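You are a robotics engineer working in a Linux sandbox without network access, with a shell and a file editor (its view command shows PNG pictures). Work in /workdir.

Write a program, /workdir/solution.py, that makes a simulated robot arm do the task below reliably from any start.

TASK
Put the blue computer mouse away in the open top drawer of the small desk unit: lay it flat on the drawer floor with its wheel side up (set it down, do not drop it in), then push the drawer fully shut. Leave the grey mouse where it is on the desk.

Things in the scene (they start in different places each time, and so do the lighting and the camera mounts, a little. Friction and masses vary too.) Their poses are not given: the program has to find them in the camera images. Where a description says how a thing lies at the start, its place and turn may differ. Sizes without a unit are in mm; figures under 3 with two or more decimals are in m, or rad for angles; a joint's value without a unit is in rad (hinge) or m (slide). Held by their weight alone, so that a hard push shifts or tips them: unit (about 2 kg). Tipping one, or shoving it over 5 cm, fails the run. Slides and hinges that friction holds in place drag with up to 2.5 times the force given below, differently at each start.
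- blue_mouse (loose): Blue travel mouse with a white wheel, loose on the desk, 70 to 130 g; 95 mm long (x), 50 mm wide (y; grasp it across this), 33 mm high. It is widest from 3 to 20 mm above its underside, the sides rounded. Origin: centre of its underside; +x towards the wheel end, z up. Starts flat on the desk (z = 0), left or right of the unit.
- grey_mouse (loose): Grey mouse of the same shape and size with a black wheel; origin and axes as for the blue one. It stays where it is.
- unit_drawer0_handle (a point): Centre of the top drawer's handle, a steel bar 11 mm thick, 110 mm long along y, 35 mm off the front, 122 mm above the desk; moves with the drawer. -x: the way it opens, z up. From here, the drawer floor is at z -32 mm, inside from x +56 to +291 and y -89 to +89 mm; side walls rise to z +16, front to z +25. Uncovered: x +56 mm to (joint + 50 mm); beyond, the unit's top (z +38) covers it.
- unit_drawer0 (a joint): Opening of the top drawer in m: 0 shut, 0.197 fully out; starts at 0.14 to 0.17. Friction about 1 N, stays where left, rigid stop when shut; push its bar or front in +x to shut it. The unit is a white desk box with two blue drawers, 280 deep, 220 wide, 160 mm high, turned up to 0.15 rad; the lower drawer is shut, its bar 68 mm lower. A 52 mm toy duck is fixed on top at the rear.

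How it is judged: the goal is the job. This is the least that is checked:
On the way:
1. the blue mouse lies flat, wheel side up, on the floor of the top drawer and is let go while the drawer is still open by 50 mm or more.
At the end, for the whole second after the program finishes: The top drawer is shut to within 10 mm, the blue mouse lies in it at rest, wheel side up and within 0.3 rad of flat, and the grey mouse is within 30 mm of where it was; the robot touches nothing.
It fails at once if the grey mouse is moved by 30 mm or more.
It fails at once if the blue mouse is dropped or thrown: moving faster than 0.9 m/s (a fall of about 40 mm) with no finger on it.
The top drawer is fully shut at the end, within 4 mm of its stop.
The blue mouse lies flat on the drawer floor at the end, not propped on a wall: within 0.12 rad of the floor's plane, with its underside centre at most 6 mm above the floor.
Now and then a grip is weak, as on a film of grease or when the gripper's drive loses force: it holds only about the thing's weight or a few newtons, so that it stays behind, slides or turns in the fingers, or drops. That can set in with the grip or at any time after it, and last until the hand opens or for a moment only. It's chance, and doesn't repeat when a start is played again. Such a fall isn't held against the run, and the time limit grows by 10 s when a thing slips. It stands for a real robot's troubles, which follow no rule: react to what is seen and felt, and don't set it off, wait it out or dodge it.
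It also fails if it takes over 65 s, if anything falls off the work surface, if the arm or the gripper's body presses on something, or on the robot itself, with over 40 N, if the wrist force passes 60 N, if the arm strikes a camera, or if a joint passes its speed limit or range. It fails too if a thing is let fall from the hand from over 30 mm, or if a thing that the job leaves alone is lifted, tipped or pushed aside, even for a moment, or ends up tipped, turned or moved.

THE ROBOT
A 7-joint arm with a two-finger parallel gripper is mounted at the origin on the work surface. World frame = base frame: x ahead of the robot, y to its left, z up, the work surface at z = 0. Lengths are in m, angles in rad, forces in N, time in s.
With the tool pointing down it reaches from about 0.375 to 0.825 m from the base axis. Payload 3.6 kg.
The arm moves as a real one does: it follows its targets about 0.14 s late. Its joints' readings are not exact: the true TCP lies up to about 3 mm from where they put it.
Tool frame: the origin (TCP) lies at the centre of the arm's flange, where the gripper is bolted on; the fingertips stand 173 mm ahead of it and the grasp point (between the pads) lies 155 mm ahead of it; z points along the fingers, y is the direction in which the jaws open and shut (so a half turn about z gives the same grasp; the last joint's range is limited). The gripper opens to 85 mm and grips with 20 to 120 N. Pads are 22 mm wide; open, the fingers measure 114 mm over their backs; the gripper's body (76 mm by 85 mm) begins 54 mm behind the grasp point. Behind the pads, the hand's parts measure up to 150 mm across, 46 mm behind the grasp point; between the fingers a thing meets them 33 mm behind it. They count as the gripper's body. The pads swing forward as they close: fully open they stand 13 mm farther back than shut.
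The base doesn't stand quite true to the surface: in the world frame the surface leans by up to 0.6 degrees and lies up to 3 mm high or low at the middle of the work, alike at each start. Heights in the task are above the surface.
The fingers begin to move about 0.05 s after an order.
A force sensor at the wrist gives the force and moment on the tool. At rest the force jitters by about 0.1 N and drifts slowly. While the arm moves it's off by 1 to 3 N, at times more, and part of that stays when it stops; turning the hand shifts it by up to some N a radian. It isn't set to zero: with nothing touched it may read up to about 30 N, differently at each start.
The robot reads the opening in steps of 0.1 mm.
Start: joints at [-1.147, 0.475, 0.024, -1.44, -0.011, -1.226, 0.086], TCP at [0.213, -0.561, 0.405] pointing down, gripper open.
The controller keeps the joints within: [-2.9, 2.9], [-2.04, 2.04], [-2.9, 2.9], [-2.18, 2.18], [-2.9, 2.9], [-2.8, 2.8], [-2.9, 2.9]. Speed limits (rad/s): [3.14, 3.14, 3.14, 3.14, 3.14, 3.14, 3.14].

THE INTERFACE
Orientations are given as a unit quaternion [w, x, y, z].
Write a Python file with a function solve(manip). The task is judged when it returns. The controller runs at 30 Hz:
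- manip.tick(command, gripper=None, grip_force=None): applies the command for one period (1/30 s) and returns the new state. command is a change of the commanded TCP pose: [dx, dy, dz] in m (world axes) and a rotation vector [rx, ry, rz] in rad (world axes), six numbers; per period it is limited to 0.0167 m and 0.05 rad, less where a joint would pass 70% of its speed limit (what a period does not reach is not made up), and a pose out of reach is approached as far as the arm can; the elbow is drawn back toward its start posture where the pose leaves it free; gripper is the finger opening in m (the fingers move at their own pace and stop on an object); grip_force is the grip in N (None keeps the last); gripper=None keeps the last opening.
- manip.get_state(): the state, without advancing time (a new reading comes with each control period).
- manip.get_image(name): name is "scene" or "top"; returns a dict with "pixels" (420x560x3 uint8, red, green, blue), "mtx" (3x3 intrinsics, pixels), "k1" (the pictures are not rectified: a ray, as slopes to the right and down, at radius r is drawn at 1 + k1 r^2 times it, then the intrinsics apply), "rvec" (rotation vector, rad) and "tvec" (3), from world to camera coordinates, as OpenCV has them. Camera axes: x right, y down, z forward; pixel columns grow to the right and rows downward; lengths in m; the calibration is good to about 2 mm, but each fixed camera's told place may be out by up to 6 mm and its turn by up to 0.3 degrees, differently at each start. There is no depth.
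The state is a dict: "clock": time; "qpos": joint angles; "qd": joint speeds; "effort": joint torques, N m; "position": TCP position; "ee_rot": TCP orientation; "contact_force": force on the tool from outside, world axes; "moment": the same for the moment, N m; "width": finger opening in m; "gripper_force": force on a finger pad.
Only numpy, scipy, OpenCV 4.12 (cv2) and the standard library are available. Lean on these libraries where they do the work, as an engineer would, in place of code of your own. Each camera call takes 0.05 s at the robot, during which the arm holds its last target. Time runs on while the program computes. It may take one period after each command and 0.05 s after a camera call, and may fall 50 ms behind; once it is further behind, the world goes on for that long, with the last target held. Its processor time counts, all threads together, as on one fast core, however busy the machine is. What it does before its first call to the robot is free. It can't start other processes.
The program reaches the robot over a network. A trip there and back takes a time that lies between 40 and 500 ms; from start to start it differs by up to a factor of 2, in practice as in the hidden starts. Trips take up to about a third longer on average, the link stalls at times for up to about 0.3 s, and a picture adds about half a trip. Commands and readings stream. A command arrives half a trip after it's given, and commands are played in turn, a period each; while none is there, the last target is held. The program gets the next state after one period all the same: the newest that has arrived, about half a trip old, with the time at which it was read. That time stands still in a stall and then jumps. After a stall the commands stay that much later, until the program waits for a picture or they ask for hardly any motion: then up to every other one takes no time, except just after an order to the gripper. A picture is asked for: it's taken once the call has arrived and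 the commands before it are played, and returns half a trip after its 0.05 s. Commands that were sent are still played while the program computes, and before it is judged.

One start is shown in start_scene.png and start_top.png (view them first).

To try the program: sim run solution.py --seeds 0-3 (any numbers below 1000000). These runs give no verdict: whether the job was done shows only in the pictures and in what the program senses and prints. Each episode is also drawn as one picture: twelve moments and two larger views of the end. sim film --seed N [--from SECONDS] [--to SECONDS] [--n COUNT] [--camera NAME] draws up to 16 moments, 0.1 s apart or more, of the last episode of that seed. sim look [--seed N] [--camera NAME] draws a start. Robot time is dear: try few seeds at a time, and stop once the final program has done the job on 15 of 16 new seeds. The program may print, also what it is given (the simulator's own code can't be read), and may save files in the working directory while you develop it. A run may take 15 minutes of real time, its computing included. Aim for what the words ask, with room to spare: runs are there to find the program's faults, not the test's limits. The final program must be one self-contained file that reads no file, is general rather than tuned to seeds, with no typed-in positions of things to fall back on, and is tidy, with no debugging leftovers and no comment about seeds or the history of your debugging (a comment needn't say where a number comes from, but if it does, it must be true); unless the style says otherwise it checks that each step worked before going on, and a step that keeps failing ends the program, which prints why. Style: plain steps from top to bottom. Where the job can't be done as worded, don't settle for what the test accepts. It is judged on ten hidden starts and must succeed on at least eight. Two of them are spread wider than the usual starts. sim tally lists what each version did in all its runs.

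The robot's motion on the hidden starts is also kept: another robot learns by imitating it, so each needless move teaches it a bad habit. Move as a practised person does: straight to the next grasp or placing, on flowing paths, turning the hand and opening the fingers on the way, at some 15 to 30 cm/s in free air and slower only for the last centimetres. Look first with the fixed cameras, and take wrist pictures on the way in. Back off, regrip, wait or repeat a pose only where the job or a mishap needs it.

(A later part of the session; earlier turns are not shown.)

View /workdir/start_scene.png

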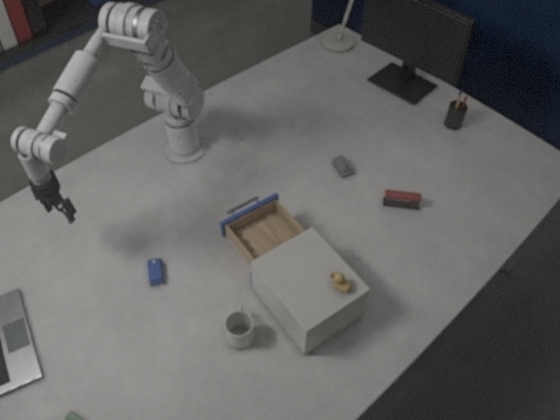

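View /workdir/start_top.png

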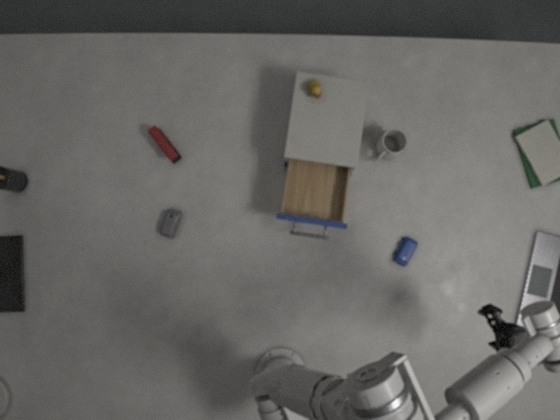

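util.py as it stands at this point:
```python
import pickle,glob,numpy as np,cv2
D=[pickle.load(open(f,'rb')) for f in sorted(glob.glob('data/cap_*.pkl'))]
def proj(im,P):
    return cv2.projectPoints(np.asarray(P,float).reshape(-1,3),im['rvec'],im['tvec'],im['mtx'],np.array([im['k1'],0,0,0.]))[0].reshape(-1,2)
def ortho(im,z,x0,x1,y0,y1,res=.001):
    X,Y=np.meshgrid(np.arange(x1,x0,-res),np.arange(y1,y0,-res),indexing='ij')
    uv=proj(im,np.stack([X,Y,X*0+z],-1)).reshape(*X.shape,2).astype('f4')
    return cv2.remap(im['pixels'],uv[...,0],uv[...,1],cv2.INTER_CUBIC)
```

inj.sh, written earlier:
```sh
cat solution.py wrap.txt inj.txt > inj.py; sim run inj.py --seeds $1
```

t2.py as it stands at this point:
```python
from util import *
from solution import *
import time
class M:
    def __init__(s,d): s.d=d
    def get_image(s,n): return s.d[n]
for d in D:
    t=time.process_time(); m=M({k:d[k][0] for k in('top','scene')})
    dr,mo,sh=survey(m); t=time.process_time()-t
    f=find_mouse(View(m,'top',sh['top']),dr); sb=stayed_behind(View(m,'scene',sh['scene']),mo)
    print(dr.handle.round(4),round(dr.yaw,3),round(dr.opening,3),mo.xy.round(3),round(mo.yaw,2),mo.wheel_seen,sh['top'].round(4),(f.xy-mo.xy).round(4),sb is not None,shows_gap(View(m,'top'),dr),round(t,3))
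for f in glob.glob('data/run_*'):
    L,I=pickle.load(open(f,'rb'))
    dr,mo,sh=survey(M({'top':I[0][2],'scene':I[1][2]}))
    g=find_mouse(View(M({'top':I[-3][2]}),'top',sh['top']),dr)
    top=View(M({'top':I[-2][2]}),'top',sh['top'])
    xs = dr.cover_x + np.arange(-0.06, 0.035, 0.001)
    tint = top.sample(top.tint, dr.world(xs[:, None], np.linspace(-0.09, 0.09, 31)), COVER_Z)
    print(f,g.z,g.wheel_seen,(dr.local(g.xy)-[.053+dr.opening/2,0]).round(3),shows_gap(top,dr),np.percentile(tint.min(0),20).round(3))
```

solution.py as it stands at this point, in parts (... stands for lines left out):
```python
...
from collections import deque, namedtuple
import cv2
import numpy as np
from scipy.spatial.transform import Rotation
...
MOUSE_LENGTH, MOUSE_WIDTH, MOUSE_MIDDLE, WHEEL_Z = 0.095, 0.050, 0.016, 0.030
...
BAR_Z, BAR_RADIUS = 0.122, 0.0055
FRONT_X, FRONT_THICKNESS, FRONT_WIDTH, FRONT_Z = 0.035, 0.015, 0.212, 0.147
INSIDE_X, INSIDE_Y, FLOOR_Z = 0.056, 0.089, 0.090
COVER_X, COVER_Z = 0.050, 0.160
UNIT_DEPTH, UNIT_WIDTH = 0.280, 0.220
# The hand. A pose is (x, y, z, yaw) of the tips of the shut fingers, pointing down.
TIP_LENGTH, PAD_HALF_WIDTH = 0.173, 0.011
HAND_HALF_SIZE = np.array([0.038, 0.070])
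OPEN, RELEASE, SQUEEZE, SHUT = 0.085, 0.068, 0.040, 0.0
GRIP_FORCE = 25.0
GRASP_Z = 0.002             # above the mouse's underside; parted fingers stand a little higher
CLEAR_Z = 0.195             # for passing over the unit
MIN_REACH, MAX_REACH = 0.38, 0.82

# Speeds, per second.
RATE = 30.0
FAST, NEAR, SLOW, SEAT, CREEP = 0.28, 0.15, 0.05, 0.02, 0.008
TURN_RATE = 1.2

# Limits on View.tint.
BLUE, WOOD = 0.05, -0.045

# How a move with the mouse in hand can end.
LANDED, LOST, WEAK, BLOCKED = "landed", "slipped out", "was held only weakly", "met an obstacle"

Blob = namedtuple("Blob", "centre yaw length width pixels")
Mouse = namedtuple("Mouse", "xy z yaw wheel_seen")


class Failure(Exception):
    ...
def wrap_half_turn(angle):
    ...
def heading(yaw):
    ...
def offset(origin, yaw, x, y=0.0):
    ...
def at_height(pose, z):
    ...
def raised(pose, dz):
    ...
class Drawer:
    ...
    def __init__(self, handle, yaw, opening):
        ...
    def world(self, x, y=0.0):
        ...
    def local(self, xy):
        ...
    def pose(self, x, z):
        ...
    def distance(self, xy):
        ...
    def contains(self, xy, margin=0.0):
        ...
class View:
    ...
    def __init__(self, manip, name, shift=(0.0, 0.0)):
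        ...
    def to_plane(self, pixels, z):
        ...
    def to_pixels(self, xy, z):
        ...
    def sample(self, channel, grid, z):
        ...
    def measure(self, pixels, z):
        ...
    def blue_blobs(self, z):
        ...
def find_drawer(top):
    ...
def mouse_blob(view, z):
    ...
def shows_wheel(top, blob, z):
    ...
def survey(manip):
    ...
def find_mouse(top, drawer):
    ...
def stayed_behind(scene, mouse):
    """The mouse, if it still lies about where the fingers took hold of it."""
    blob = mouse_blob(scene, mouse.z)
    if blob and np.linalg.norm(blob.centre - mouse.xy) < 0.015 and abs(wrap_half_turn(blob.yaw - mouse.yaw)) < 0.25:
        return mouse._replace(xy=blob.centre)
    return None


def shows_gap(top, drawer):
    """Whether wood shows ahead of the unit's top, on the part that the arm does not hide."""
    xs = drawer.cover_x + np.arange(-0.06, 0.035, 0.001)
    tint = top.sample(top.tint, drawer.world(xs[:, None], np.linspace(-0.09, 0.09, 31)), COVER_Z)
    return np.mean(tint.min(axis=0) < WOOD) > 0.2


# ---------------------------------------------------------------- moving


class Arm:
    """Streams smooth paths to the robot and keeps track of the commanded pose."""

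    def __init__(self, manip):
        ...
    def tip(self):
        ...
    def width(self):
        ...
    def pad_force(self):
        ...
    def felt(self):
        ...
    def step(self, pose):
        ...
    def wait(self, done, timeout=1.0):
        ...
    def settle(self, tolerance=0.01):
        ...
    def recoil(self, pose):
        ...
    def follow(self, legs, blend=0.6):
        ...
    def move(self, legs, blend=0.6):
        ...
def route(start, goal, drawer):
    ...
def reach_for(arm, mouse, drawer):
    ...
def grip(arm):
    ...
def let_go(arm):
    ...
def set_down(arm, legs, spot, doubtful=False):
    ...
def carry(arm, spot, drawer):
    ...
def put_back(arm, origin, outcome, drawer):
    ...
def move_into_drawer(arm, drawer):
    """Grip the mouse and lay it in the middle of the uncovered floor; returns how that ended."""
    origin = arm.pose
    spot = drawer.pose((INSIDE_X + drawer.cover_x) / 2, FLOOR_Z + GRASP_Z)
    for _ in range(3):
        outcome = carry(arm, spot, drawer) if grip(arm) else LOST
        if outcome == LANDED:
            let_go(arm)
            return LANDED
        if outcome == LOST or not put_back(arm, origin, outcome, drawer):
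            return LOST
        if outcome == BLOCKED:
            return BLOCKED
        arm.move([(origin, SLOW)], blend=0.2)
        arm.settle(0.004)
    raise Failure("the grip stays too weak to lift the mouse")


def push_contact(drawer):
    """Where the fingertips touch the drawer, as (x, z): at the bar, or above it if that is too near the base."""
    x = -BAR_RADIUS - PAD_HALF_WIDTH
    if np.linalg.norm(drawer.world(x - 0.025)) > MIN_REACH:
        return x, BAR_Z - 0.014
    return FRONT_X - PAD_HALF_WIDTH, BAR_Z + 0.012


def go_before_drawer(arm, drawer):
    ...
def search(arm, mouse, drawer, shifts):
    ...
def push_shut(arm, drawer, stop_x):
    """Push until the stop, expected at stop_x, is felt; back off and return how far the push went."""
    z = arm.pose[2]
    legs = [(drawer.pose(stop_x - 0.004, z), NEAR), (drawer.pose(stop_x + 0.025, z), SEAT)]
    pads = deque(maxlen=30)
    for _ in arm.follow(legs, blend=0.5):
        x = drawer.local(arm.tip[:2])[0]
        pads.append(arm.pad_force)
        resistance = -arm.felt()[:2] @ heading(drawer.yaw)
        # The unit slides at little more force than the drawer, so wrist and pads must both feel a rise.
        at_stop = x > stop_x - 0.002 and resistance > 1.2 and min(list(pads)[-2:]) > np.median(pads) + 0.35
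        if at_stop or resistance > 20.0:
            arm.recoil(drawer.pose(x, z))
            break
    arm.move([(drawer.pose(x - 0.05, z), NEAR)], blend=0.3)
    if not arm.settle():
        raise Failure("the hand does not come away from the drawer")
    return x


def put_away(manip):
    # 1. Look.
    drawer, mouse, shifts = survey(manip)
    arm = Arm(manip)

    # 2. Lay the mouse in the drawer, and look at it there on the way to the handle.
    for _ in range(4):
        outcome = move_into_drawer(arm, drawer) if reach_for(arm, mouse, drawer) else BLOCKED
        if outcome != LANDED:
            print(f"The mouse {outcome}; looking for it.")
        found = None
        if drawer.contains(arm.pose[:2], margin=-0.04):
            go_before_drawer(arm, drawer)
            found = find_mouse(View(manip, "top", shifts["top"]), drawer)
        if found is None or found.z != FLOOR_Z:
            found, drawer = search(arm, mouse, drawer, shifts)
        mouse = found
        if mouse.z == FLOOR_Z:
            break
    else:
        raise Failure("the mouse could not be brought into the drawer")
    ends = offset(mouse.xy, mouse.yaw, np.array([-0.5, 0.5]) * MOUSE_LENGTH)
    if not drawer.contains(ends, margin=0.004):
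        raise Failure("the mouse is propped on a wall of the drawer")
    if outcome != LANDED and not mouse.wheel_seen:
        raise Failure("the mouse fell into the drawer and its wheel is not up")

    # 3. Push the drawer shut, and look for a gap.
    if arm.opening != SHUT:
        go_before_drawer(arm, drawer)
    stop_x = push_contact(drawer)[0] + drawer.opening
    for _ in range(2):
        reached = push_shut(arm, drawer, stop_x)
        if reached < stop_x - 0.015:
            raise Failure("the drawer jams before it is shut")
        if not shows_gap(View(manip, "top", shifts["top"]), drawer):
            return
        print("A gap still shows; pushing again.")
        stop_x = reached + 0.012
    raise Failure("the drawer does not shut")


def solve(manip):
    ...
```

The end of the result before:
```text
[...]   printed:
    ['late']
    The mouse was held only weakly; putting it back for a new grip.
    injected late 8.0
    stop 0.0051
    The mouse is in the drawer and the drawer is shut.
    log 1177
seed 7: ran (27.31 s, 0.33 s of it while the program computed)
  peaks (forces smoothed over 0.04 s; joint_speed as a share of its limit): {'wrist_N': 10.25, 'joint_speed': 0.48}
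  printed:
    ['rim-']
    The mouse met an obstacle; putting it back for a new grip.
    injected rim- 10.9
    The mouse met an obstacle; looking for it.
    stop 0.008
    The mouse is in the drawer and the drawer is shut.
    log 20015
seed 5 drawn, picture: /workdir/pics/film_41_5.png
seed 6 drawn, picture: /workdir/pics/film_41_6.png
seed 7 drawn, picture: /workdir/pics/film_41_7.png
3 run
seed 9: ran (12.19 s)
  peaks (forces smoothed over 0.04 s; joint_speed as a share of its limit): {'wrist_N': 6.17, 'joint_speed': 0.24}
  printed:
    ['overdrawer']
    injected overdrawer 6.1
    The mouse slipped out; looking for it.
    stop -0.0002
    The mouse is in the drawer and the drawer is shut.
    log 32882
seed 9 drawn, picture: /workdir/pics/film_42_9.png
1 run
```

```bash
cd /workdir; cat > t3.py <<'E'
from util import *
from solution import *
np.set_printoptions(suppress=True,linewidth=220)
class M:
    def __init__(s,d): s.d=d
    def get_image(s,n): return s.d[n]
T=[]
for t in (3006,25186,22080,1177,20015,32882,9740,25230):
    L,I=pickle.load(open('data/run_%d.pkl'%t,'rb'))
    dr,mo,sh=survey(M({'top':I[0][2],'scene':I[1][2]}))
    top=View(M({'top':I[-2][2]}),'top',sh['top'])
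    xs = dr.cover_x + np.arange(-0.036, 0.02, 0.002)
    g=dr.world(xs[:, None], np.linspace(-0.09, 0.09, 31))
    print(t,(np.median(top.sample(top.tint, g, COVER_Z),1)*100).round().astype(int))
    sc=View(M({'scene':I[-1][2]}),'scene',sh['scene'])
    print('   s',(np.median(sc.sample(sc.tint, g, COVER_Z),1)*100).round().astype(int))
    hx,hy=dr.world(dr.opening)
    T.append(np.vstack([ortho(im,.16,hx-.04,hx+.1,hy-.13,hy+.13,.0005)[:279,:519] for im in (I[-2][2],I[-1][2])]))
cv2.imwrite('z.png',cv2.convertScaleAbs(np.vstack([np.hstack(T[:4]),np.hstack(T[4:])])[:,:,::-1],alpha=1.5))
E
python3 t3.py
```

View /workdir/z.png

```text
3006 [ 4  6  8 10 12 14 16 18 19 19 18 16 12  9  6  3  1 -1 -1 -1 -1 -1  0  0  0  0  0  0]
   s [ 1  1  1  1  2  2  3  4  6  7  9 12 13 14 13 11  9  6  4  3  2  1  1  0  0  0  0  0]
25186 [1 1 1 1 1 1 1 1 1 1 1 1 1 1 1 1 1 1 1 1 1 1 1 1 1 1 1 1]
   s [0 0 0 0 0 1 1 1 1 1 1 1 1 1 2 2 3 3 4 4 4 4 3 3 2 2 1 1]
22080 [ 3  4  5  6  8  9 10 11 12 13 14 15 17 18 19 20 20 20 18 14 10  7  5  3  2  1  1  0]
   s [0 0 0 1 1 1 1 1 1 1 1 1 1 1 1 2 2 3 3 4 4 4 3 3 2 2 1 1]
1177 [ 1  2  2  3  3  4  5  6  7  8  8  9 10 10 11 12 13 13 13 12 10  7  5  3  2  1  0  0]
   s [0 1 1 1 1 1 1 1 1 1 1 1 1 1 1 2 2 2 2 2 2 2 1 1 0 0 0 0]
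20015 [ 3  3  4  4  5  6  6  7  7  9 10 11 13 14 16 16 17 16 15 12  8  5  3  2  1  1  0  0]
   s [0 0 0 0 0 0 1 1 1 1 1 1 1 1 1 2 2 2 3 3 3 3 3 2 2 1 1 1]
32882 [ 4  5  6  7  8  9 10 11 12 13 15 16 18 20 21 22 22 21 19 15 11  8  6  4  3  2  2  1]
   s [1 1 1 1 2 2 2 1 1 1 1 2 2 2 3 3 4 4 4 4 3 3 2 2 2 1 1 1]
9740 [ 3  3  4  5  7  8 10 11 12 13 14 14 16 17 19 19 19 18 15 12  8  6  4  2  1  1  0  0]
   s [1 1 1 1 1 1 1 1 1 1 1 1 1 2 2 3 4 5 5 5 5 4 3 2 2 1 1 0]
25230 [ 2  3  4  5  6  7  8  9 10 11 12 13 14 15 17 18 19 18 17 14 11  7  5  3  2  1  1  0]
   s [0 0 0 0 0 1 1 1 1 1 1 1 2 2 2 2 2 2 2 2 2 3 3 3 3 2 2 2]
```

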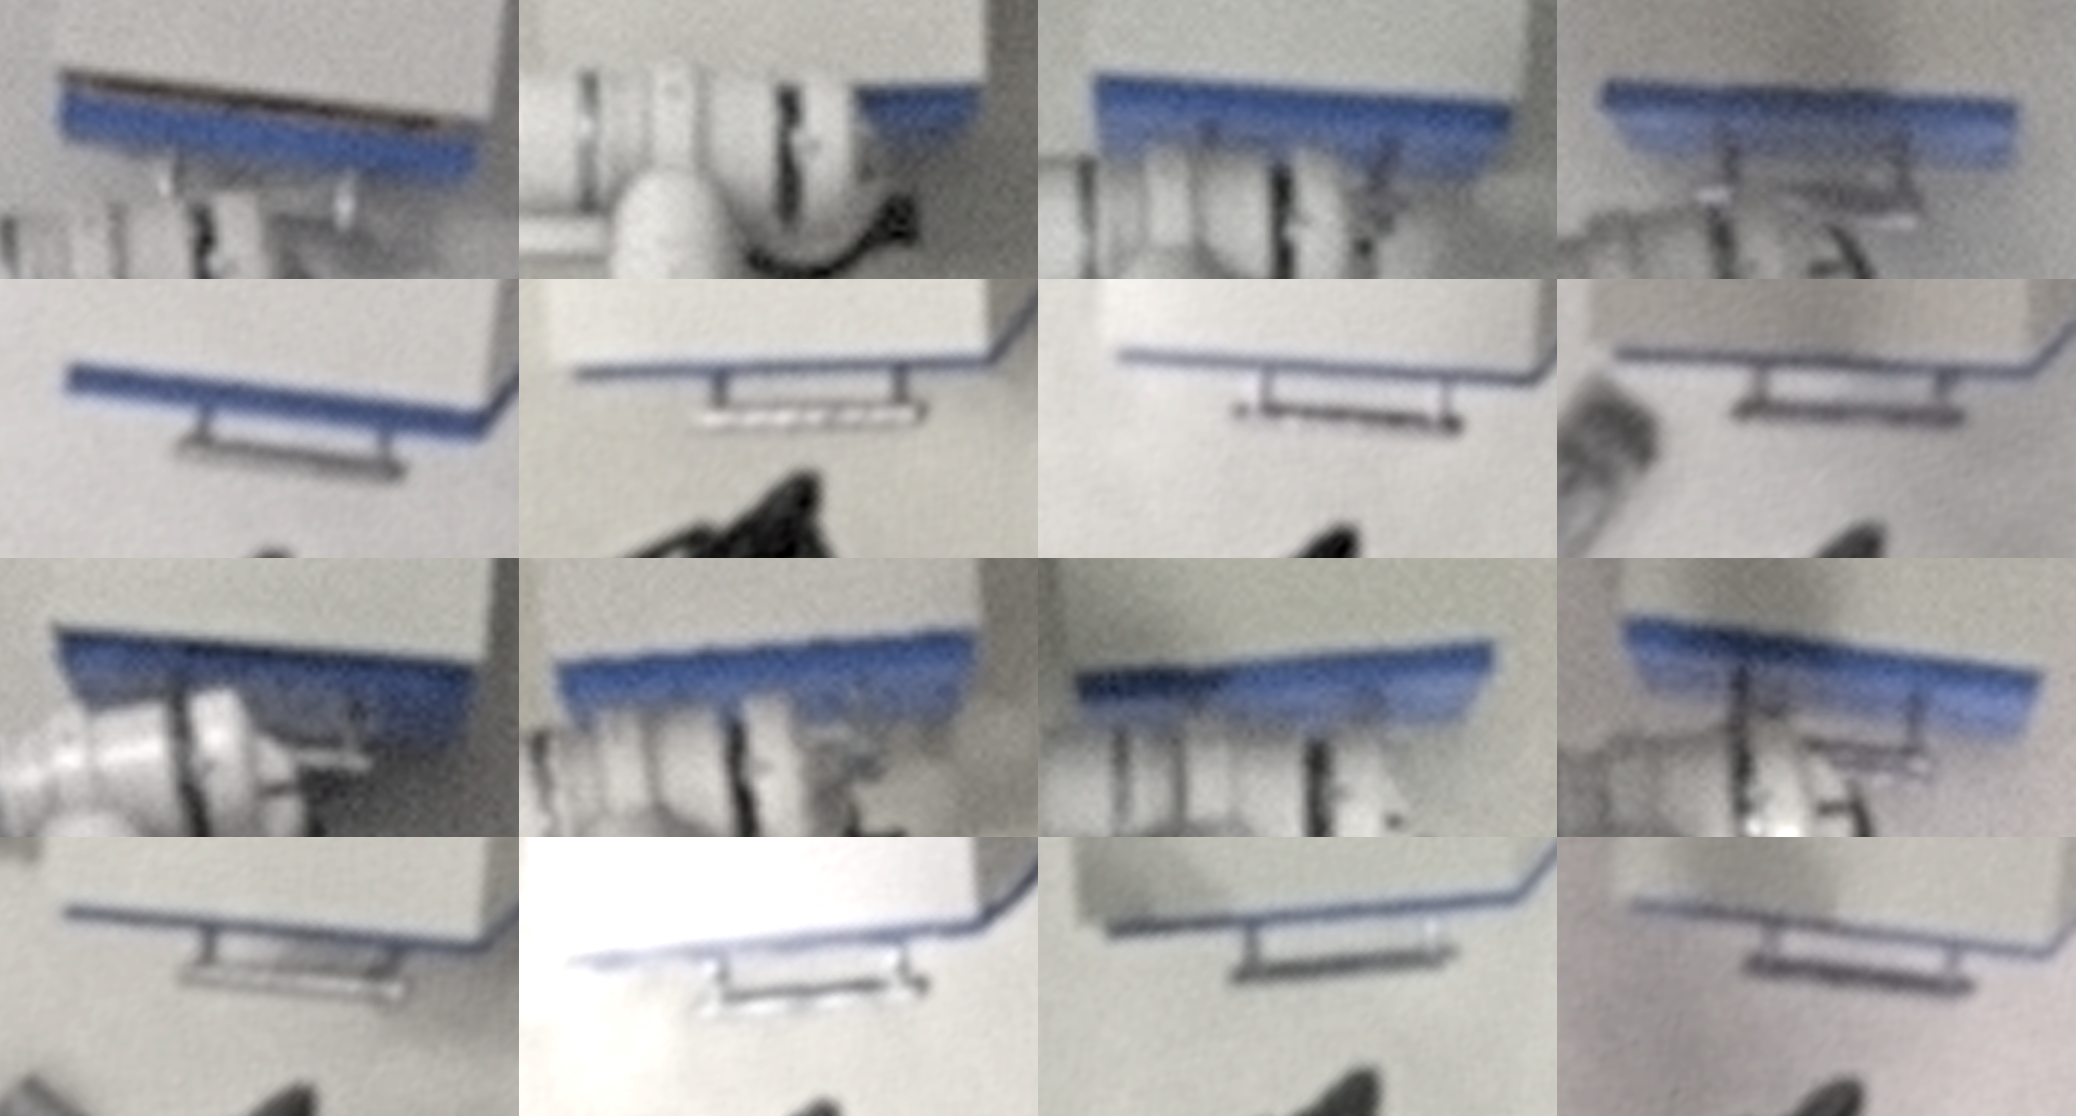

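```bash
cd /workdir; python3 - <<'E'
s=open('solution.py').read()
a=s.index('def shows_gap');b=s.index('# ---------------------------------------------------------------- moving')
s=s[:a]+'''def shows_gap(scene, drawer):
    """Seen from behind, the unit's top hides all but a faint line of the front once it is shut."""
    xs = np.arange(0.0, drawer.cover_x + 0.04, 0.002)
    tint = np.median(scene.sample(scene.tint, drawer.world(xs[:, None], np.linspace(-0.08, 0.08, 17)), COVER_Z), axis=1)
    return tint.max() - tint[-1] > 0.075


'''+s[b:]
s=s.replace('shows_gap(View(manip, "top", shifts["top"]), drawer)','shows_gap(View(manip, "scene", shifts["scene"]), drawer)')
s=s.replace("drawer.pose(x - 0.05, z)","drawer.pose(x - 0.035, z)")
s=s.replace('''        if outcome != LANDED:
            print(f"The mouse {outcome}; looking for it.")
''','''        if outcome != LANDED:
            print(f"The mouse {outcome}; looking where it lies now.")
''')
s=s.replace('''        outcome = move_into_drawer(arm, drawer) if reach_for(arm, mouse, drawer) else BLOCKED''','''        outcome = move_into_drawer(arm, drawer) if reach_for(arm, mouse, drawer) else MISSED''')
s=s.replace('''# How a move with the mouse in hand can end.
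LANDED, LOST, WEAK, BLOCKED = "landed", "slipped out", "was held only weakly", "met an obstacle"''','''# How a try with the mouse can end.
LANDED, MISSED, LOST = "landed", "was missed", "slipped out"
WEAK, BLOCKED = "was held only weakly", "met an obstacle"''')
s=s.replace("if grip(arm) else LOST\n","if grip(arm) else MISSED\n").replace('''        if outcome == LOST or not put_back(arm, origin, outcome, drawer):
            return LOST
''','''        if outcome in (MISSED, LOST):
            return outcome
        if not put_back(arm, origin, outcome, drawer):
            return LOST
''')
s=s.replace('''    """Where the fingertips touch the drawer, as (x, z): at the bar, or above it if that is too near the base."""''','''    """The fingertips' (x, z) on touching the bar, or the front above it if the bar is too near the base."""''')
open('solution.py','w').write(s)
s=open('inj.txt').read()
s=s.replace("['spoofweak','behind','short']","['short']").replace("x-.013","x-.009")
open('inj.txt','w').write(s)
E
sh inj.sh 2; python3 - <<'E'
from util import *
from solution import *
class M:
    def __init__(s,d): s.d=d
    def get_image(s,n): return s.d[n]
for f in glob.glob('data/run_*'):
    L,I=pickle.load(open(f,'rb'))
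    dr,mo,sh=survey(M({'top':I[0][2],'scene':I[1][2]}))
    o=[]
    for k in (1,-4,-1):
      if I[k][1]!='scene': continue
      sc=View(M({'scene':I[k][2]}),'scene',sh['scene'])
      xs = np.arange(0.0, dr.cover_x + 0.04, 0.002)
      t = np.median(sc.sample(sc.tint, dr.world(xs[:, None], np.linspace(-0.08, 0.08, 17)), COVER_Z), axis=1); o.append((k,round(float(t.max()-t[-1]),3)))
    print(f,o)
E
awk 'length>120' solution.py; sed -n '/^# -* the steps/,$p' solution.py
```

```text
seed 2: ran (19.49 s)
  peaks (forces smoothed over 0.04 s; joint_speed as a share of its limit): {'wrist_N': 8.39, 'joint_speed': 0.3}
  printed:
    ['short']
    The mouse was held only weakly; putting it back for a new grip.
    A gap still shows; pushing again.
    stop -0.0012
    The mouse is in the drawer and the drawer is shut.
    log 3006
seed 2 drawn, picture: /workdir/pics/film_43_2.png
1 run
data/run_20015.pkl [(1, 0.137), (-1, 0.033)]
data/run_1177.pkl [(1, 0.12), (-1, 0.034)]
data/run_25186.pkl [(1, 0.152), (-1, 0.041)]
data/run_37113.pkl [(1, 0.06), (-4, 0.06), (-1, 0.039)]
data/run_15078.pkl [(1, 0.097), (-1, 0.022)]
data/run_32882.pkl [(1, 0.087), (-1, 0.032)]
data/run_22080.pkl [(1, 0.127), (-1, 0.037)]
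data/run_25230.pkl [(1, 0.114), (-1, 0.029)]
data/run_3006.pkl [(1, 0.141), (-4, 0.106), (-1, 0.033)]
data/run_9740.pkl [(1, 0.122), (-1, 0.054)]
# ---------------------------------------------------------------- the steps


def reach_for(arm, mouse, drawer):
    """Bring the open fingers down on both sides of the mouse; True if nothing was in the way."""
    outline = offset(mouse.xy, mouse.yaw, *(HAND_HALF_SIZE * [[1, 1], [1, -1], [-1, 1], [-1, -1]]).T)
    if mouse.z < FLOOR_Z and drawer.distance(outline).min() == 0.0:
        raise Failure("the mouse lies too close to the unit for the hand")
    if not MIN_REACH < np.linalg.norm(mouse.xy) < MAX_REACH:
        raise Failure("the mouse lies out of reach")
    # Of the two ways round, take the one that needs less turning to line up with the drawer.
    grasp = np.array([*mouse.xy, mouse.z + GRASP_Z, drawer.yaw + wrap_half_turn(mouse.yaw - drawer.yaw)])
    arm.opening = OPEN
    legs = []
    if np.linalg.norm(arm.pose[:2] - grasp[:2]) > 0.03:
        legs = route(arm.pose, raised(grasp, 0.13), drawer)
    for _ in arm.follow(legs + [(raised(grasp, 0.045), FAST), (grasp, NEAR)]):
        if arm.felt()[2] > 10.0:
            print("The fingers met something on the way down.")
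            arm.recoil(at_height(arm.pose, arm.tip[2] + 0.01))
            return False
    return arm.settle()


def grip(arm):
    """Close on the mouse; True if the fingers stop at its width."""
    arm.opening = SQUEEZE
    arm.wait(lambda: arm.pad_force > 0.8 * GRIP_FORCE and arm.width < MOUSE_WIDTH + 0.002)
    return abs(arm.width - MOUSE_WIDTH) < 0.004


def let_go(arm):
    arm.opening = RELEASE
    if not arm.wait(lambda: arm.width > MOUSE_WIDTH + 0.006):
        raise Failure("the fingers do not open")


def set_down(arm, legs, spot, doubtful=False):
    """Follow legs with the mouse in hand, then creep down at spot until it is felt to land."""
    start = arm.pose
    path = arm.follow(legs + [(raised(spot, 0.002), SLOW)])
    for _ in range(round(12 * RATE)):
        over_spot = np.linalg.norm(arm.pose[:2] - spot[:2]) < 0.02
        # After a weak moment the mouse may hang lower in the fingers and land early.
        creep_from = 0.020 if doubtful else 0.003
        if not over_spot or arm.pose[2] > spot[2] + creep_from:
            next(path)
        elif arm.pose[2] > spot[2] - 0.012:
            # The arm is stiff, so the command is never let far ahead of it.
            arm.step(raised(arm.pose, -CREEP / RATE if arm.tip[2] - arm.pose[2] < 0.004 else 0.0))
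        else:
            break

        if arm.width < MOUSE_WIDTH - 0.004 and arm.pad_force < 1.0:
            arm.opening = OPEN
            arm.recoil(at_height(arm.pose, max(arm.pose[2], arm.tip[2] + 0.01)))
            return LOST
        doubtful |= arm.pad_force < 0.4 * GRIP_FORCE or arm.width < MOUSE_WIDTH - 0.003
        if doubtful and not over_spot and np.linalg.norm(arm.pose[:2] - start[:2]) < 0.02:
            return WEAK

        height, support = arm.tip[2] - spot[2], arm.felt()[2]
        if over_spot and height > 0.035 and support > 4.0:
            arm.recoil(at_height(arm.pose, arm.tip[2] + 0.01))
            return BLOCKED
        # A light touch above the creep is one end of a tilted mouse, which levels as it goes on down.
        if over_spot and support > (2.5 if height < creep_from + 0.003 else 12.0):
            arm.recoil(at_height(arm.pose, arm.tip[2] - 0.001))
            return LANDED
    return BLOCKED


def carry(arm, spot, drawer):
    """Lift the mouse, take it over to spot and set it down there."""
    lifted = at_height(arm.pose, max(arm.pose[2] + 0.03, 0.11))
    legs = [(lifted, FAST)] + route(lifted, at_height(spot, max(CLEAR_Z, spot[2]) + 0.015), drawer)
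    return set_down(arm, legs + [(raised(spot, 0.02), NEAR)], spot)


def put_back(arm, origin, outcome, drawer):
    """Return the mouse to where it was picked up and let go; False if it slips out on the way."""
    print(f"The mouse {outcome}; putting it back for a new grip.")
    if outcome == BLOCKED:
        # Laid in line with the drawer, the camera's errors in picking and placing cancel.
        back = carry(arm, np.r_[origin[:3], drawer.yaw], drawer)
    elif arm.pose[2] > origin[2] + 0.002:
        back = set_down(arm, [(raised(origin, 0.03), NEAR)], origin, doubtful=True)
    else:
        back = LANDED
    if back == LOST:
        return False
    if back != LANDED:
        raise Failure("the mouse could not be put back")
    let_go(arm)
    return True


def move_into_drawer(arm, drawer):
    """Grip the mouse and lay it in the middle of the uncovered floor; returns how that ended."""
    origin = arm.pose
    spot = drawer.pose((INSIDE_X + drawer.cover_x) / 2, FLOOR_Z + GRASP_Z)
    for _ in range(3):
        outcome = carry(arm, spot, drawer) if grip(arm) else MISSED
        if outcome == LANDED:
            let_go(arm)
            return LANDED
        if outcome in (MISSED, LOST):
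            return outcome
        if not put_back(arm, origin, outcome, drawer):
            return LOST
        if outcome == BLOCKED:
            return BLOCKED
        arm.move([(origin, SLOW)], blend=0.2)
        arm.settle(0.004)
    raise Failure("the grip stays too weak to lift the mouse")


def push_contact(drawer):
    """The fingertips' (x, z) on touching the bar, or the front above it if the bar is too near the base."""
    x = -BAR_RADIUS - PAD_HALF_WIDTH
    if np.linalg.norm(drawer.world(x - 0.025)) > MIN_REACH:
        return x, BAR_Z - 0.014
    return FRONT_X - PAD_HALF_WIDTH, BAR_Z + 0.012


def go_before_drawer(arm, drawer):
    """Rise and come down ahead of the drawer, shutting the fingers on the way."""
    x, z = push_contact(drawer)
    ready = drawer.pose(x - 0.025, z)
    legs = [(at_height(arm.pose, max(arm.pose[2], CLEAR_Z - 0.01)), FAST), (at_height(ready, CLEAR_Z - 0.02), FAST)]
    for _ in arm.follow(legs + [(ready, FAST)], blend=0.5):
        if arm.pose[2] > FRONT_Z:
            arm.opening = SHUT


def search(arm, mouse, drawer, shifts):
    """Find the mouse after a mishap, swinging the hand out of the cameras' way as far as needed."""
    arm.opening = OPEN
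    if np.linalg.norm(arm.tip - [*mouse.xy, mouse.z]) < 0.06:
        arm.move([(at_height(arm.pose, max(arm.pose[2], mouse.z + 0.09)), FAST)], blend=0.3)
        arm.settle()
        found = stayed_behind(View(arm.manip, "scene", shifts["scene"]), mouse)
        if found:
            return found, drawer
    bearing = np.arctan2(arm.pose[1], arm.pose[0])
    for _ in range(2):
        bearing = np.clip(bearing + np.copysign(0.4, bearing), -1.4, 1.4)
        above = at_height(arm.pose, max(arm.pose[2], CLEAR_Z))
        aside = np.array([*(0.5 * heading(bearing)), above[2], np.clip(above[3], bearing - 2.0, bearing + 2.0)])
        arm.move([(above, FAST), (aside, FAST)])
        arm.settle(0.03)
        top = View(arm.manip, "top", shifts["top"])
        drawer = find_drawer(top) or drawer
        found = find_mouse(top, drawer)
        if found:
            return found, drawer
    raise Failure("the mouse's blue top is nowhere to be seen: it has turned over or lies hidden")


def push_shut(arm, drawer, stop_x):
    """Push until the stop, expected at stop_x, is felt; back off and return how far the push went."""
    z = arm.pose[2]
    legs = [(drawer.pose(stop_x - 0.004, z), NEAR), (drawer.pose(stop_x + 0.025, z), SEAT)]
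    pads = deque(maxlen=30)
    for _ in arm.follow(legs, blend=0.5):
        x = drawer.local(arm.tip[:2])[0]
        pads.append(arm.pad_force)
        resistance = -arm.felt()[:2] @ heading(drawer.yaw)
        # The unit slides at little more force than the drawer, so wrist and pads must both feel a rise.
        at_stop = x > stop_x - 0.002 and resistance > 1.2 and min(list(pads)[-2:]) > np.median(pads) + 0.35
        if at_stop or resistance > 20.0:
            arm.recoil(drawer.pose(x, z))
            break
    arm.move([(drawer.pose(x - 0.035, z), NEAR)], blend=0.3)
    if not arm.settle():
        raise Failure("the hand does not come away from the drawer")
    return x


def put_away(manip):
    # 1. Look.
    drawer, mouse, shifts = survey(manip)
    arm = Arm(manip)

    # 2. Lay the mouse in the drawer, and look at it there on the way to the handle.
    for _ in range(4):
        outcome = move_into_drawer(arm, drawer) if reach_for(arm, mouse, drawer) else MISSED
        if outcome != LANDED:
            print(f"The mouse {outcome}; looking where it lies now.")
        found = None
        if drawer.contains(arm.pose[:2], margin=-0.04):
            go_before_drawer(arm, drawer)
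            found = find_mouse(View(manip, "top", shifts["top"]), drawer)
        if found is None or found.z != FLOOR_Z:
            found, drawer = search(arm, mouse, drawer, shifts)
        mouse = found
        if mouse.z == FLOOR_Z:
            break
    else:
        raise Failure("the mouse could not be brought into the drawer")
    ends = offset(mouse.xy, mouse.yaw, np.array([-0.5, 0.5]) * MOUSE_LENGTH)
    if not drawer.contains(ends, margin=0.004):
        raise Failure("the mouse is propped on a wall of the drawer")
    if outcome != LANDED and not mouse.wheel_seen:
        raise Failure("the mouse fell into the drawer and its wheel is not up")

    # 3. Push the drawer shut, and look for a gap.
    if arm.opening != SHUT:
        go_before_drawer(arm, drawer)
    stop_x = push_contact(drawer)[0] + drawer.opening
    for _ in range(2):
        reached = push_shut(arm, drawer, stop_x)
        if reached < stop_x - 0.015:
            raise Failure("the drawer jams before it is shut")
        if not shows_gap(View(manip, "scene", shifts["scene"]), drawer):
            return
        print("A gap still shows; pushing again.")
        stop_x = reached + 0.012
    raise Failure("the drawer does not shut")


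def solve(manip):
    try:
        put_away(manip)
        print("The mouse is in the drawer and the drawer is shut.")
    except Failure as failure:
        print(f"Stopped: {failure}.")
```

```bash
cd /workdir; sed -i 's/MAX_REACH = 0.38, 0.82/MAX_REACH = 0.38, 0.83/' solution.py; sim run solution.py --seeds 100-107
```

```text
seed 100: ran (14.52 s)
  peaks (forces smoothed over 0.04 s; joint_speed as a share of its limit): {'wrist_N': 9.52, 'joint_speed': 0.38}
  printed:
    The mouse is in the drawer and the drawer is shut.
seed 101: ran (13.78 s)
  peaks (forces smoothed over 0.04 s; joint_speed as a share of its limit): {'wrist_N': 15.5, 'joint_speed': 0.23}
  printed:
    The mouse is in the drawer and the drawer is shut.
seed 102: ran (14.69 s)
  peaks (forces smoothed over 0.04 s; joint_speed as a share of its limit): {'wrist_N': 10.76, 'joint_speed': 0.29}
  printed:
    The mouse is in the drawer and the drawer is shut.
seed 103: ran (13.87 s)
  peaks (forces smoothed over 0.04 s; joint_speed as a share of its limit): {'wrist_N': 18.2, 'joint_speed': 0.25}
  printed:
    The mouse is in the drawer and the drawer is shut.
seed 104: ran (15.51 s)
  peaks (forces smoothed over 0.04 s; joint_speed as a share of its limit): {'wrist_N': 10.59, 'joint_speed': 0.34}
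  printed:
    The mouse is in the drawer and the drawer is shut.
seed 105: ran (15.83 s, 0.16 s of it while the program computed)
  peaks (forces smoothed over 0.04 s; joint_speed as a share of its limit): {'wrist_N': 10.87, 'joint_speed': 0.24}
  printed:
    The mouse is in the drawer and the drawer is shut.
seed 106: ran (14.7 s, 0.24 s of it while the program computed)
  peaks (forces smoothed over 0.04 s; joint_speed as a share of its limit): {'wrist_N': 15.67, 'joint_speed': 0.22}
  printed:
    The mouse is in the drawer and the drawer is shut.
seed 107: ran (16.02 s, 0.24 s of it while the program computed)
  peaks (forces smoothed over 0.04 s; joint_speed as a share of its limit): {'wrist_N': 17.14, 'joint_speed': 0.21}
  printed:
    The mouse is in the drawer and the drawer is shut.
seed 100 drawn, picture: /workdir/pics/film_51_100.png
seed 101 drawn, picture: /workdir/pics/film_51_101.png
seed 102 drawn, picture: /workdir/pics/film_51_102.png
seed 103 drawn, picture: /workdir/pics/film_51_103.png
seed 104 drawn, picture: /workdir/pics/film_51_104.png
seed 105 drawn, picture: /workdir/pics/film_51_105.png
seed 106 drawn, picture: /workdir/pics/film_51_106.png
seed 107 drawn, picture: /workdir/pics/film_51_107.png
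8 run
```

```bash
cd /workdir; sim run solution.py --seeds 108-115 | grep -v drawn; sim tally | tail -4; python3 -c "
import cv2,glob,numpy as np
fs=sorted(glob.glob('pics/film_*_1[01][0-9].png'),key=lambda f:f[-7:])
T=[]
for f in fs:
    im=cv2.imread(f)
    cells=[im[r*225+60:r*225+190,c*300+90:c*300+230] for r,c in((0,0),(1,3),(2,0))]
    T.append(np.hstack([np.vstack(cells),im[695:1085,170:440],im[695:1085,790:1060]]))
for k in (0,1):
  cv2.imwrite('f%d.png'%k,cv2.convertScaleAbs(np.vstack([np.hstack((T[8*k:8*k+8]+[T[0]*0])[i:i+3]) for i in (0,3,6)]),alpha=1.4))
"; sim film --seed 103 --from 5.5 --to 10 --n 16
```

View /workdir/f0.png

View /workdir/f1.png

```text
seed 108: ran (16.1 s)
  peaks (forces smoothed over 0.04 s; joint_speed as a share of its limit): {'wrist_N': 8.73, 'joint_speed': 0.23}
  printed:
    The mouse is in the drawer and the drawer is shut.
seed 109: ran (17.16 s)
  peaks (forces smoothed over 0.04 s; joint_speed as a share of its limit): {'wrist_N': 15.03, 'joint_speed': 0.49}
  printed:
    The mouse was held only weakly; putting it back for a new grip.
    The mouse is in the drawer and the drawer is shut.
seed 110: ran (16.66 s)
  peaks (forces smoothed over 0.04 s; joint_speed as a share of its limit): {'wrist_N': 14.53, 'joint_speed': 0.34}
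  printed:
    The mouse is in the drawer and the drawer is shut.
seed 111: ran (14.32 s)
  peaks (forces smoothed over 0.04 s; joint_speed as a share of its limit): {'wrist_N': 12.19, 'joint_speed': 0.3}
  printed:
    The mouse is in the drawer and the drawer is shut.
seed 112: ran (15.22 s)
  peaks (forces smoothed over 0.04 s; joint_speed as a share of its limit): {'wrist_N': 6.88, 'joint_speed': 0.24}
  printed:
    The mouse is in the drawer and the drawer is shut.
seed 113: ran (13.25 s)
  peaks (forces smoothed over 0.04 s; joint_speed as a share of its limit): {'wrist_N': 9.38, 'joint_speed': 0.24}
  printed:
    The mouse is in the drawer and the drawer is shut.
seed 114: ran (13.87 s)
  peaks (forces smoothed over 0.04 s; joint_speed as a share of its limit): {'wrist_N': 7.57, 'joint_speed': 0.36}
  printed:
    The mouse is in the drawer and the drawer is shut.
seed 115: ran (15.44 s, 0.17 s of it while the program computed)
  peaks (forces smoothed over 0.04 s; joint_speed as a share of its limit): {'wrist_N': 10.48, 'joint_speed': 0.5}
  printed:
    The mouse is in the drawer and the drawer is shut.
8 run
version 8, inj.py: 1 runs, on seeds 6; peak wrist force 16 N, highest fall 0 mm, largest shift of a thing to be left alone 0 mm
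version 9, inj.py: 6 runs, on seeds 2-3,5-7,9; peak wrist force 23 N, highest fall 95 mm, largest shift of a thing to be left alone 0 mm
version 10, inj.py: 1 runs, on seeds 2; peak wrist force 8 N, highest fall 0 mm, largest shift of a thing to be left alone 0 mm
version 11, solution.py as it stands: 16 runs, on seeds 100-115; peak wrist force 18 N, highest fall 0 mm, largest shift of a thing to be left alone 0 mm
picture: /workdir/pics/part_0_103.png
```

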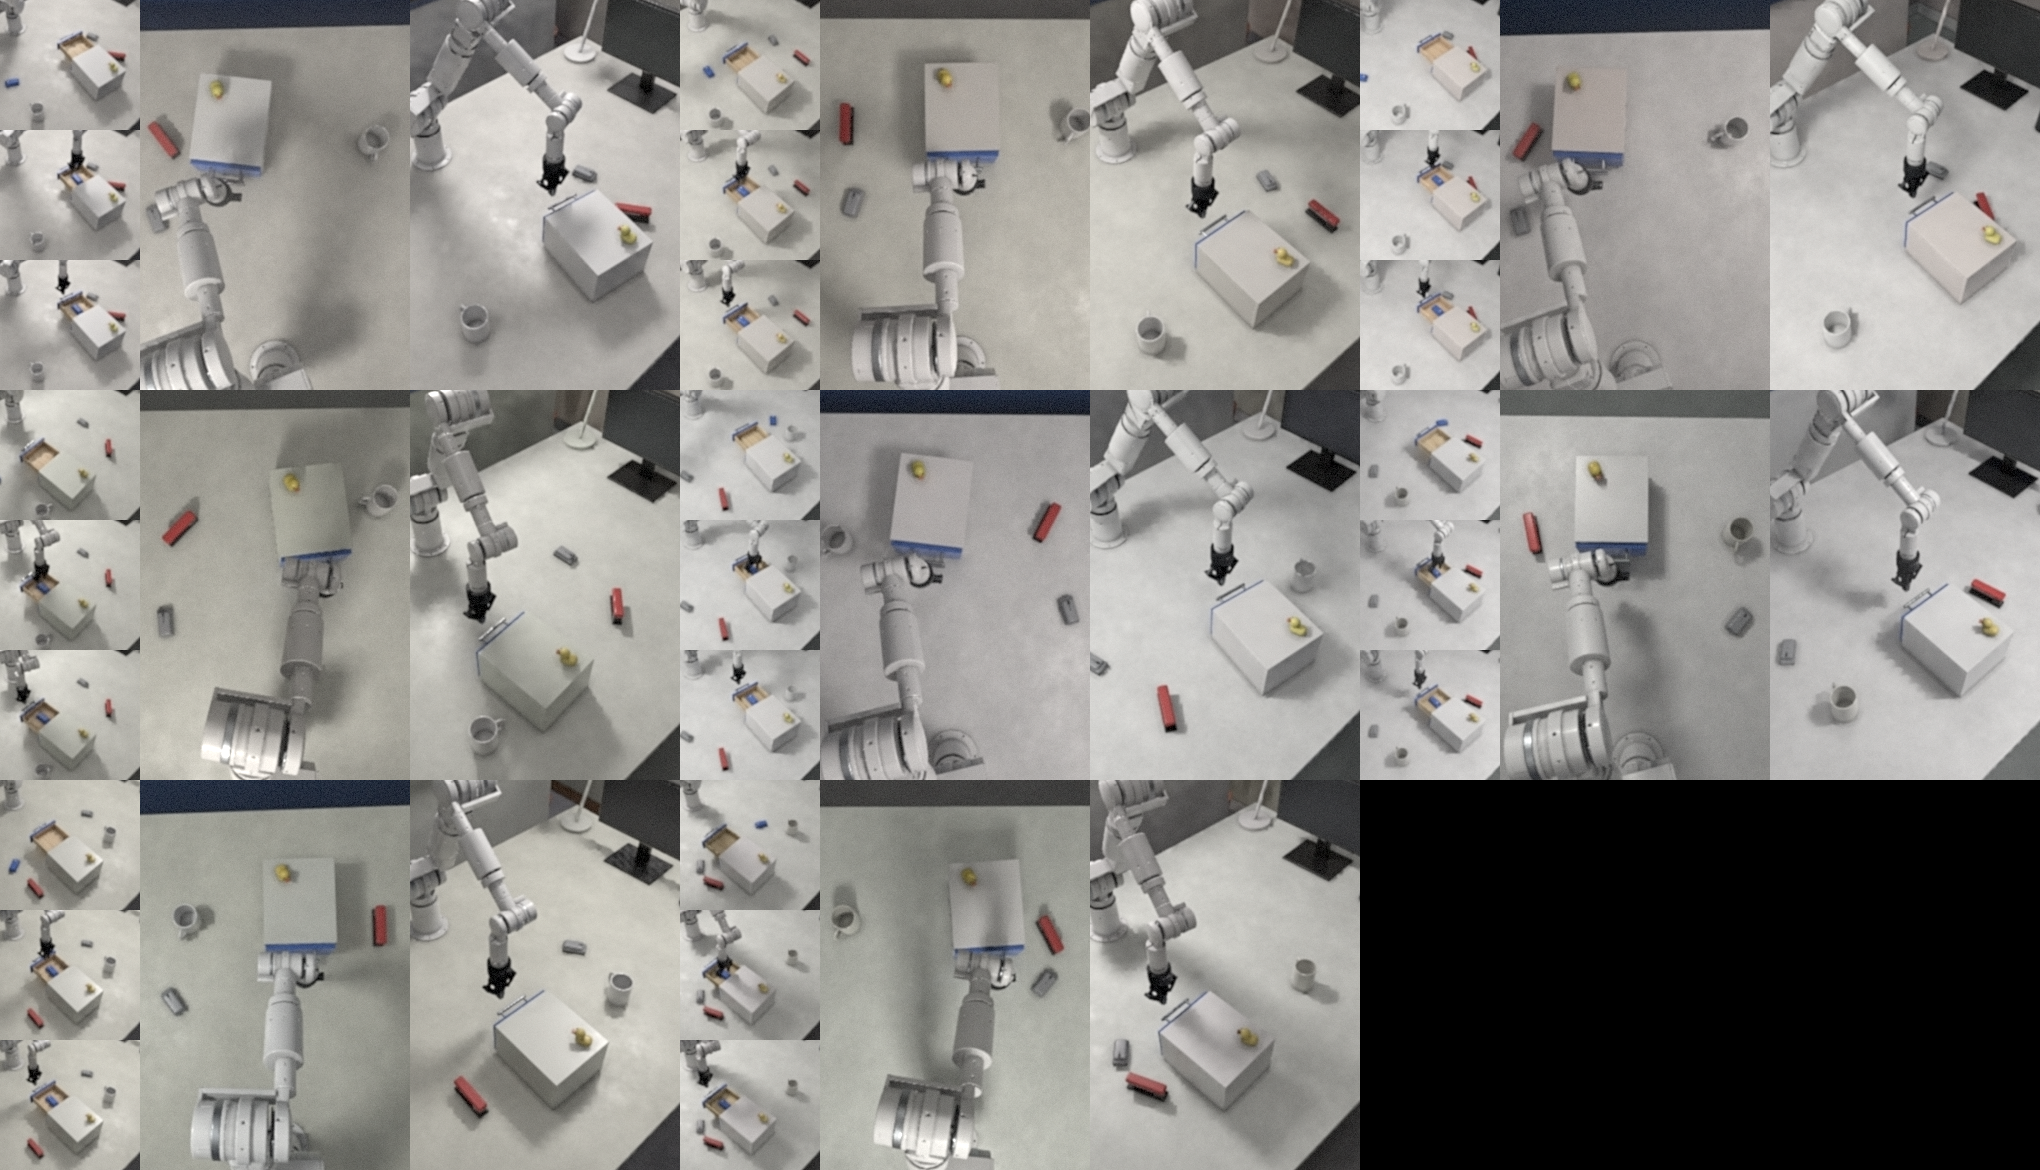

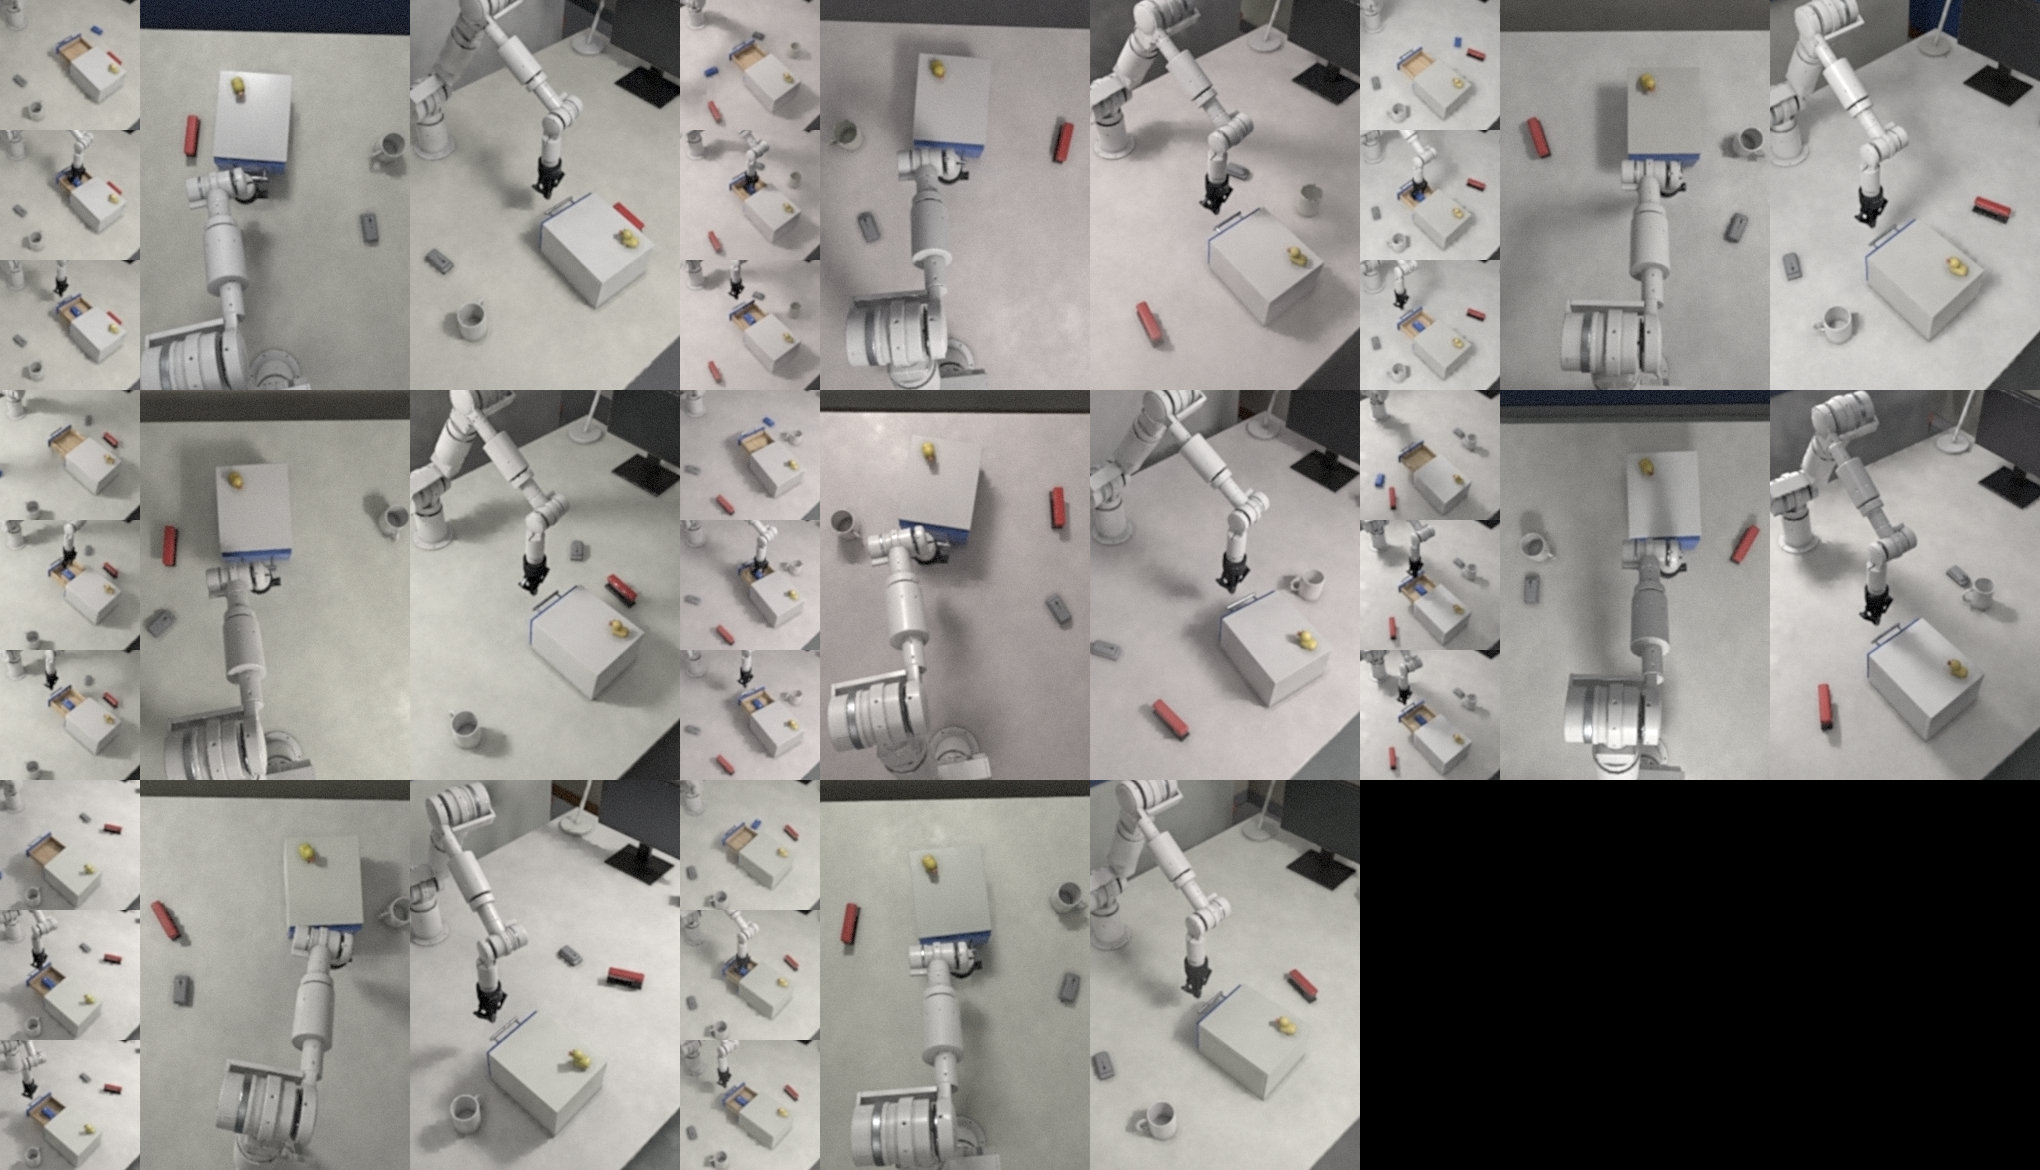

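```bash
cd /workdir; mkdir -p looks; for s in 105 115 $(seq 200 279); do p=$(sim look --seed $s --camera top | sed 's/picture: //'); cp $p looks/$s.png; done; python3 - <<'E'
from util import *
from solution import *
import solution
class M:
    def __init__(s,im): s.im=im
    def get_image(s,n): return s.im
R=[]
for f in sorted(glob.glob('looks/*.png')):
    px=cv2.imread(f)[:,:,::-1]
    if px.shape[:2]!=(420,560): px=cv2.resize(px,(560,420),interpolation=cv2.INTER_AREA)
    v=View(M(dict(D[1]['top'][0],pixels=px)),'top'); d=find_drawer(v); b=mouse_blob(v,0)
    if not(d and b): print(f,'MISS',d,b is not None); continue
    o=offset(b.centre,b.yaw,*(HAND_HALF_SIZE*[[1,1],[1,-1],[-1,1],[-1,-1]]).T)
    R.append((int(f[6:9]),d.distance(o).min(),abs(d.local(b.centre)[1]),np.linalg.norm(b.centre),np.linalg.norm(d.handle),d.opening,shows_wheel(v,b,0)))
R=np.array(R); np.set_printoptions(suppress=True,precision=3)
print(px.shape,len(R)); print(R[np.argsort(R[:,1])][:8]); print(R.min(0),R.max(0))
E
```

```text
(420, 560, 3) 82
[[210.      0.      0.166   0.638   0.426   0.136   1.   ]
 [216.      0.      0.123   0.525   0.51    0.156   1.   ]
 [239.      0.      0.153   0.548   0.51    0.165   1.   ]
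 [240.      0.      0.156   0.585   0.437   0.148   1.   ]
 [226.      0.011   0.19    0.514   0.487   0.151   1.   ]
 [217.      0.014   0.142   0.549   0.526   0.148   1.   ]
 [273.      0.018   0.175   0.671   0.472   0.164   1.   ]
 [250.      0.018   0.201   0.715   0.509   0.139   1.   ]]
[105.      0.      0.123   0.433   0.413   0.133   1.   ] [279.      0.437   0.621   0.738   0.56    0.165   1.   ]
```

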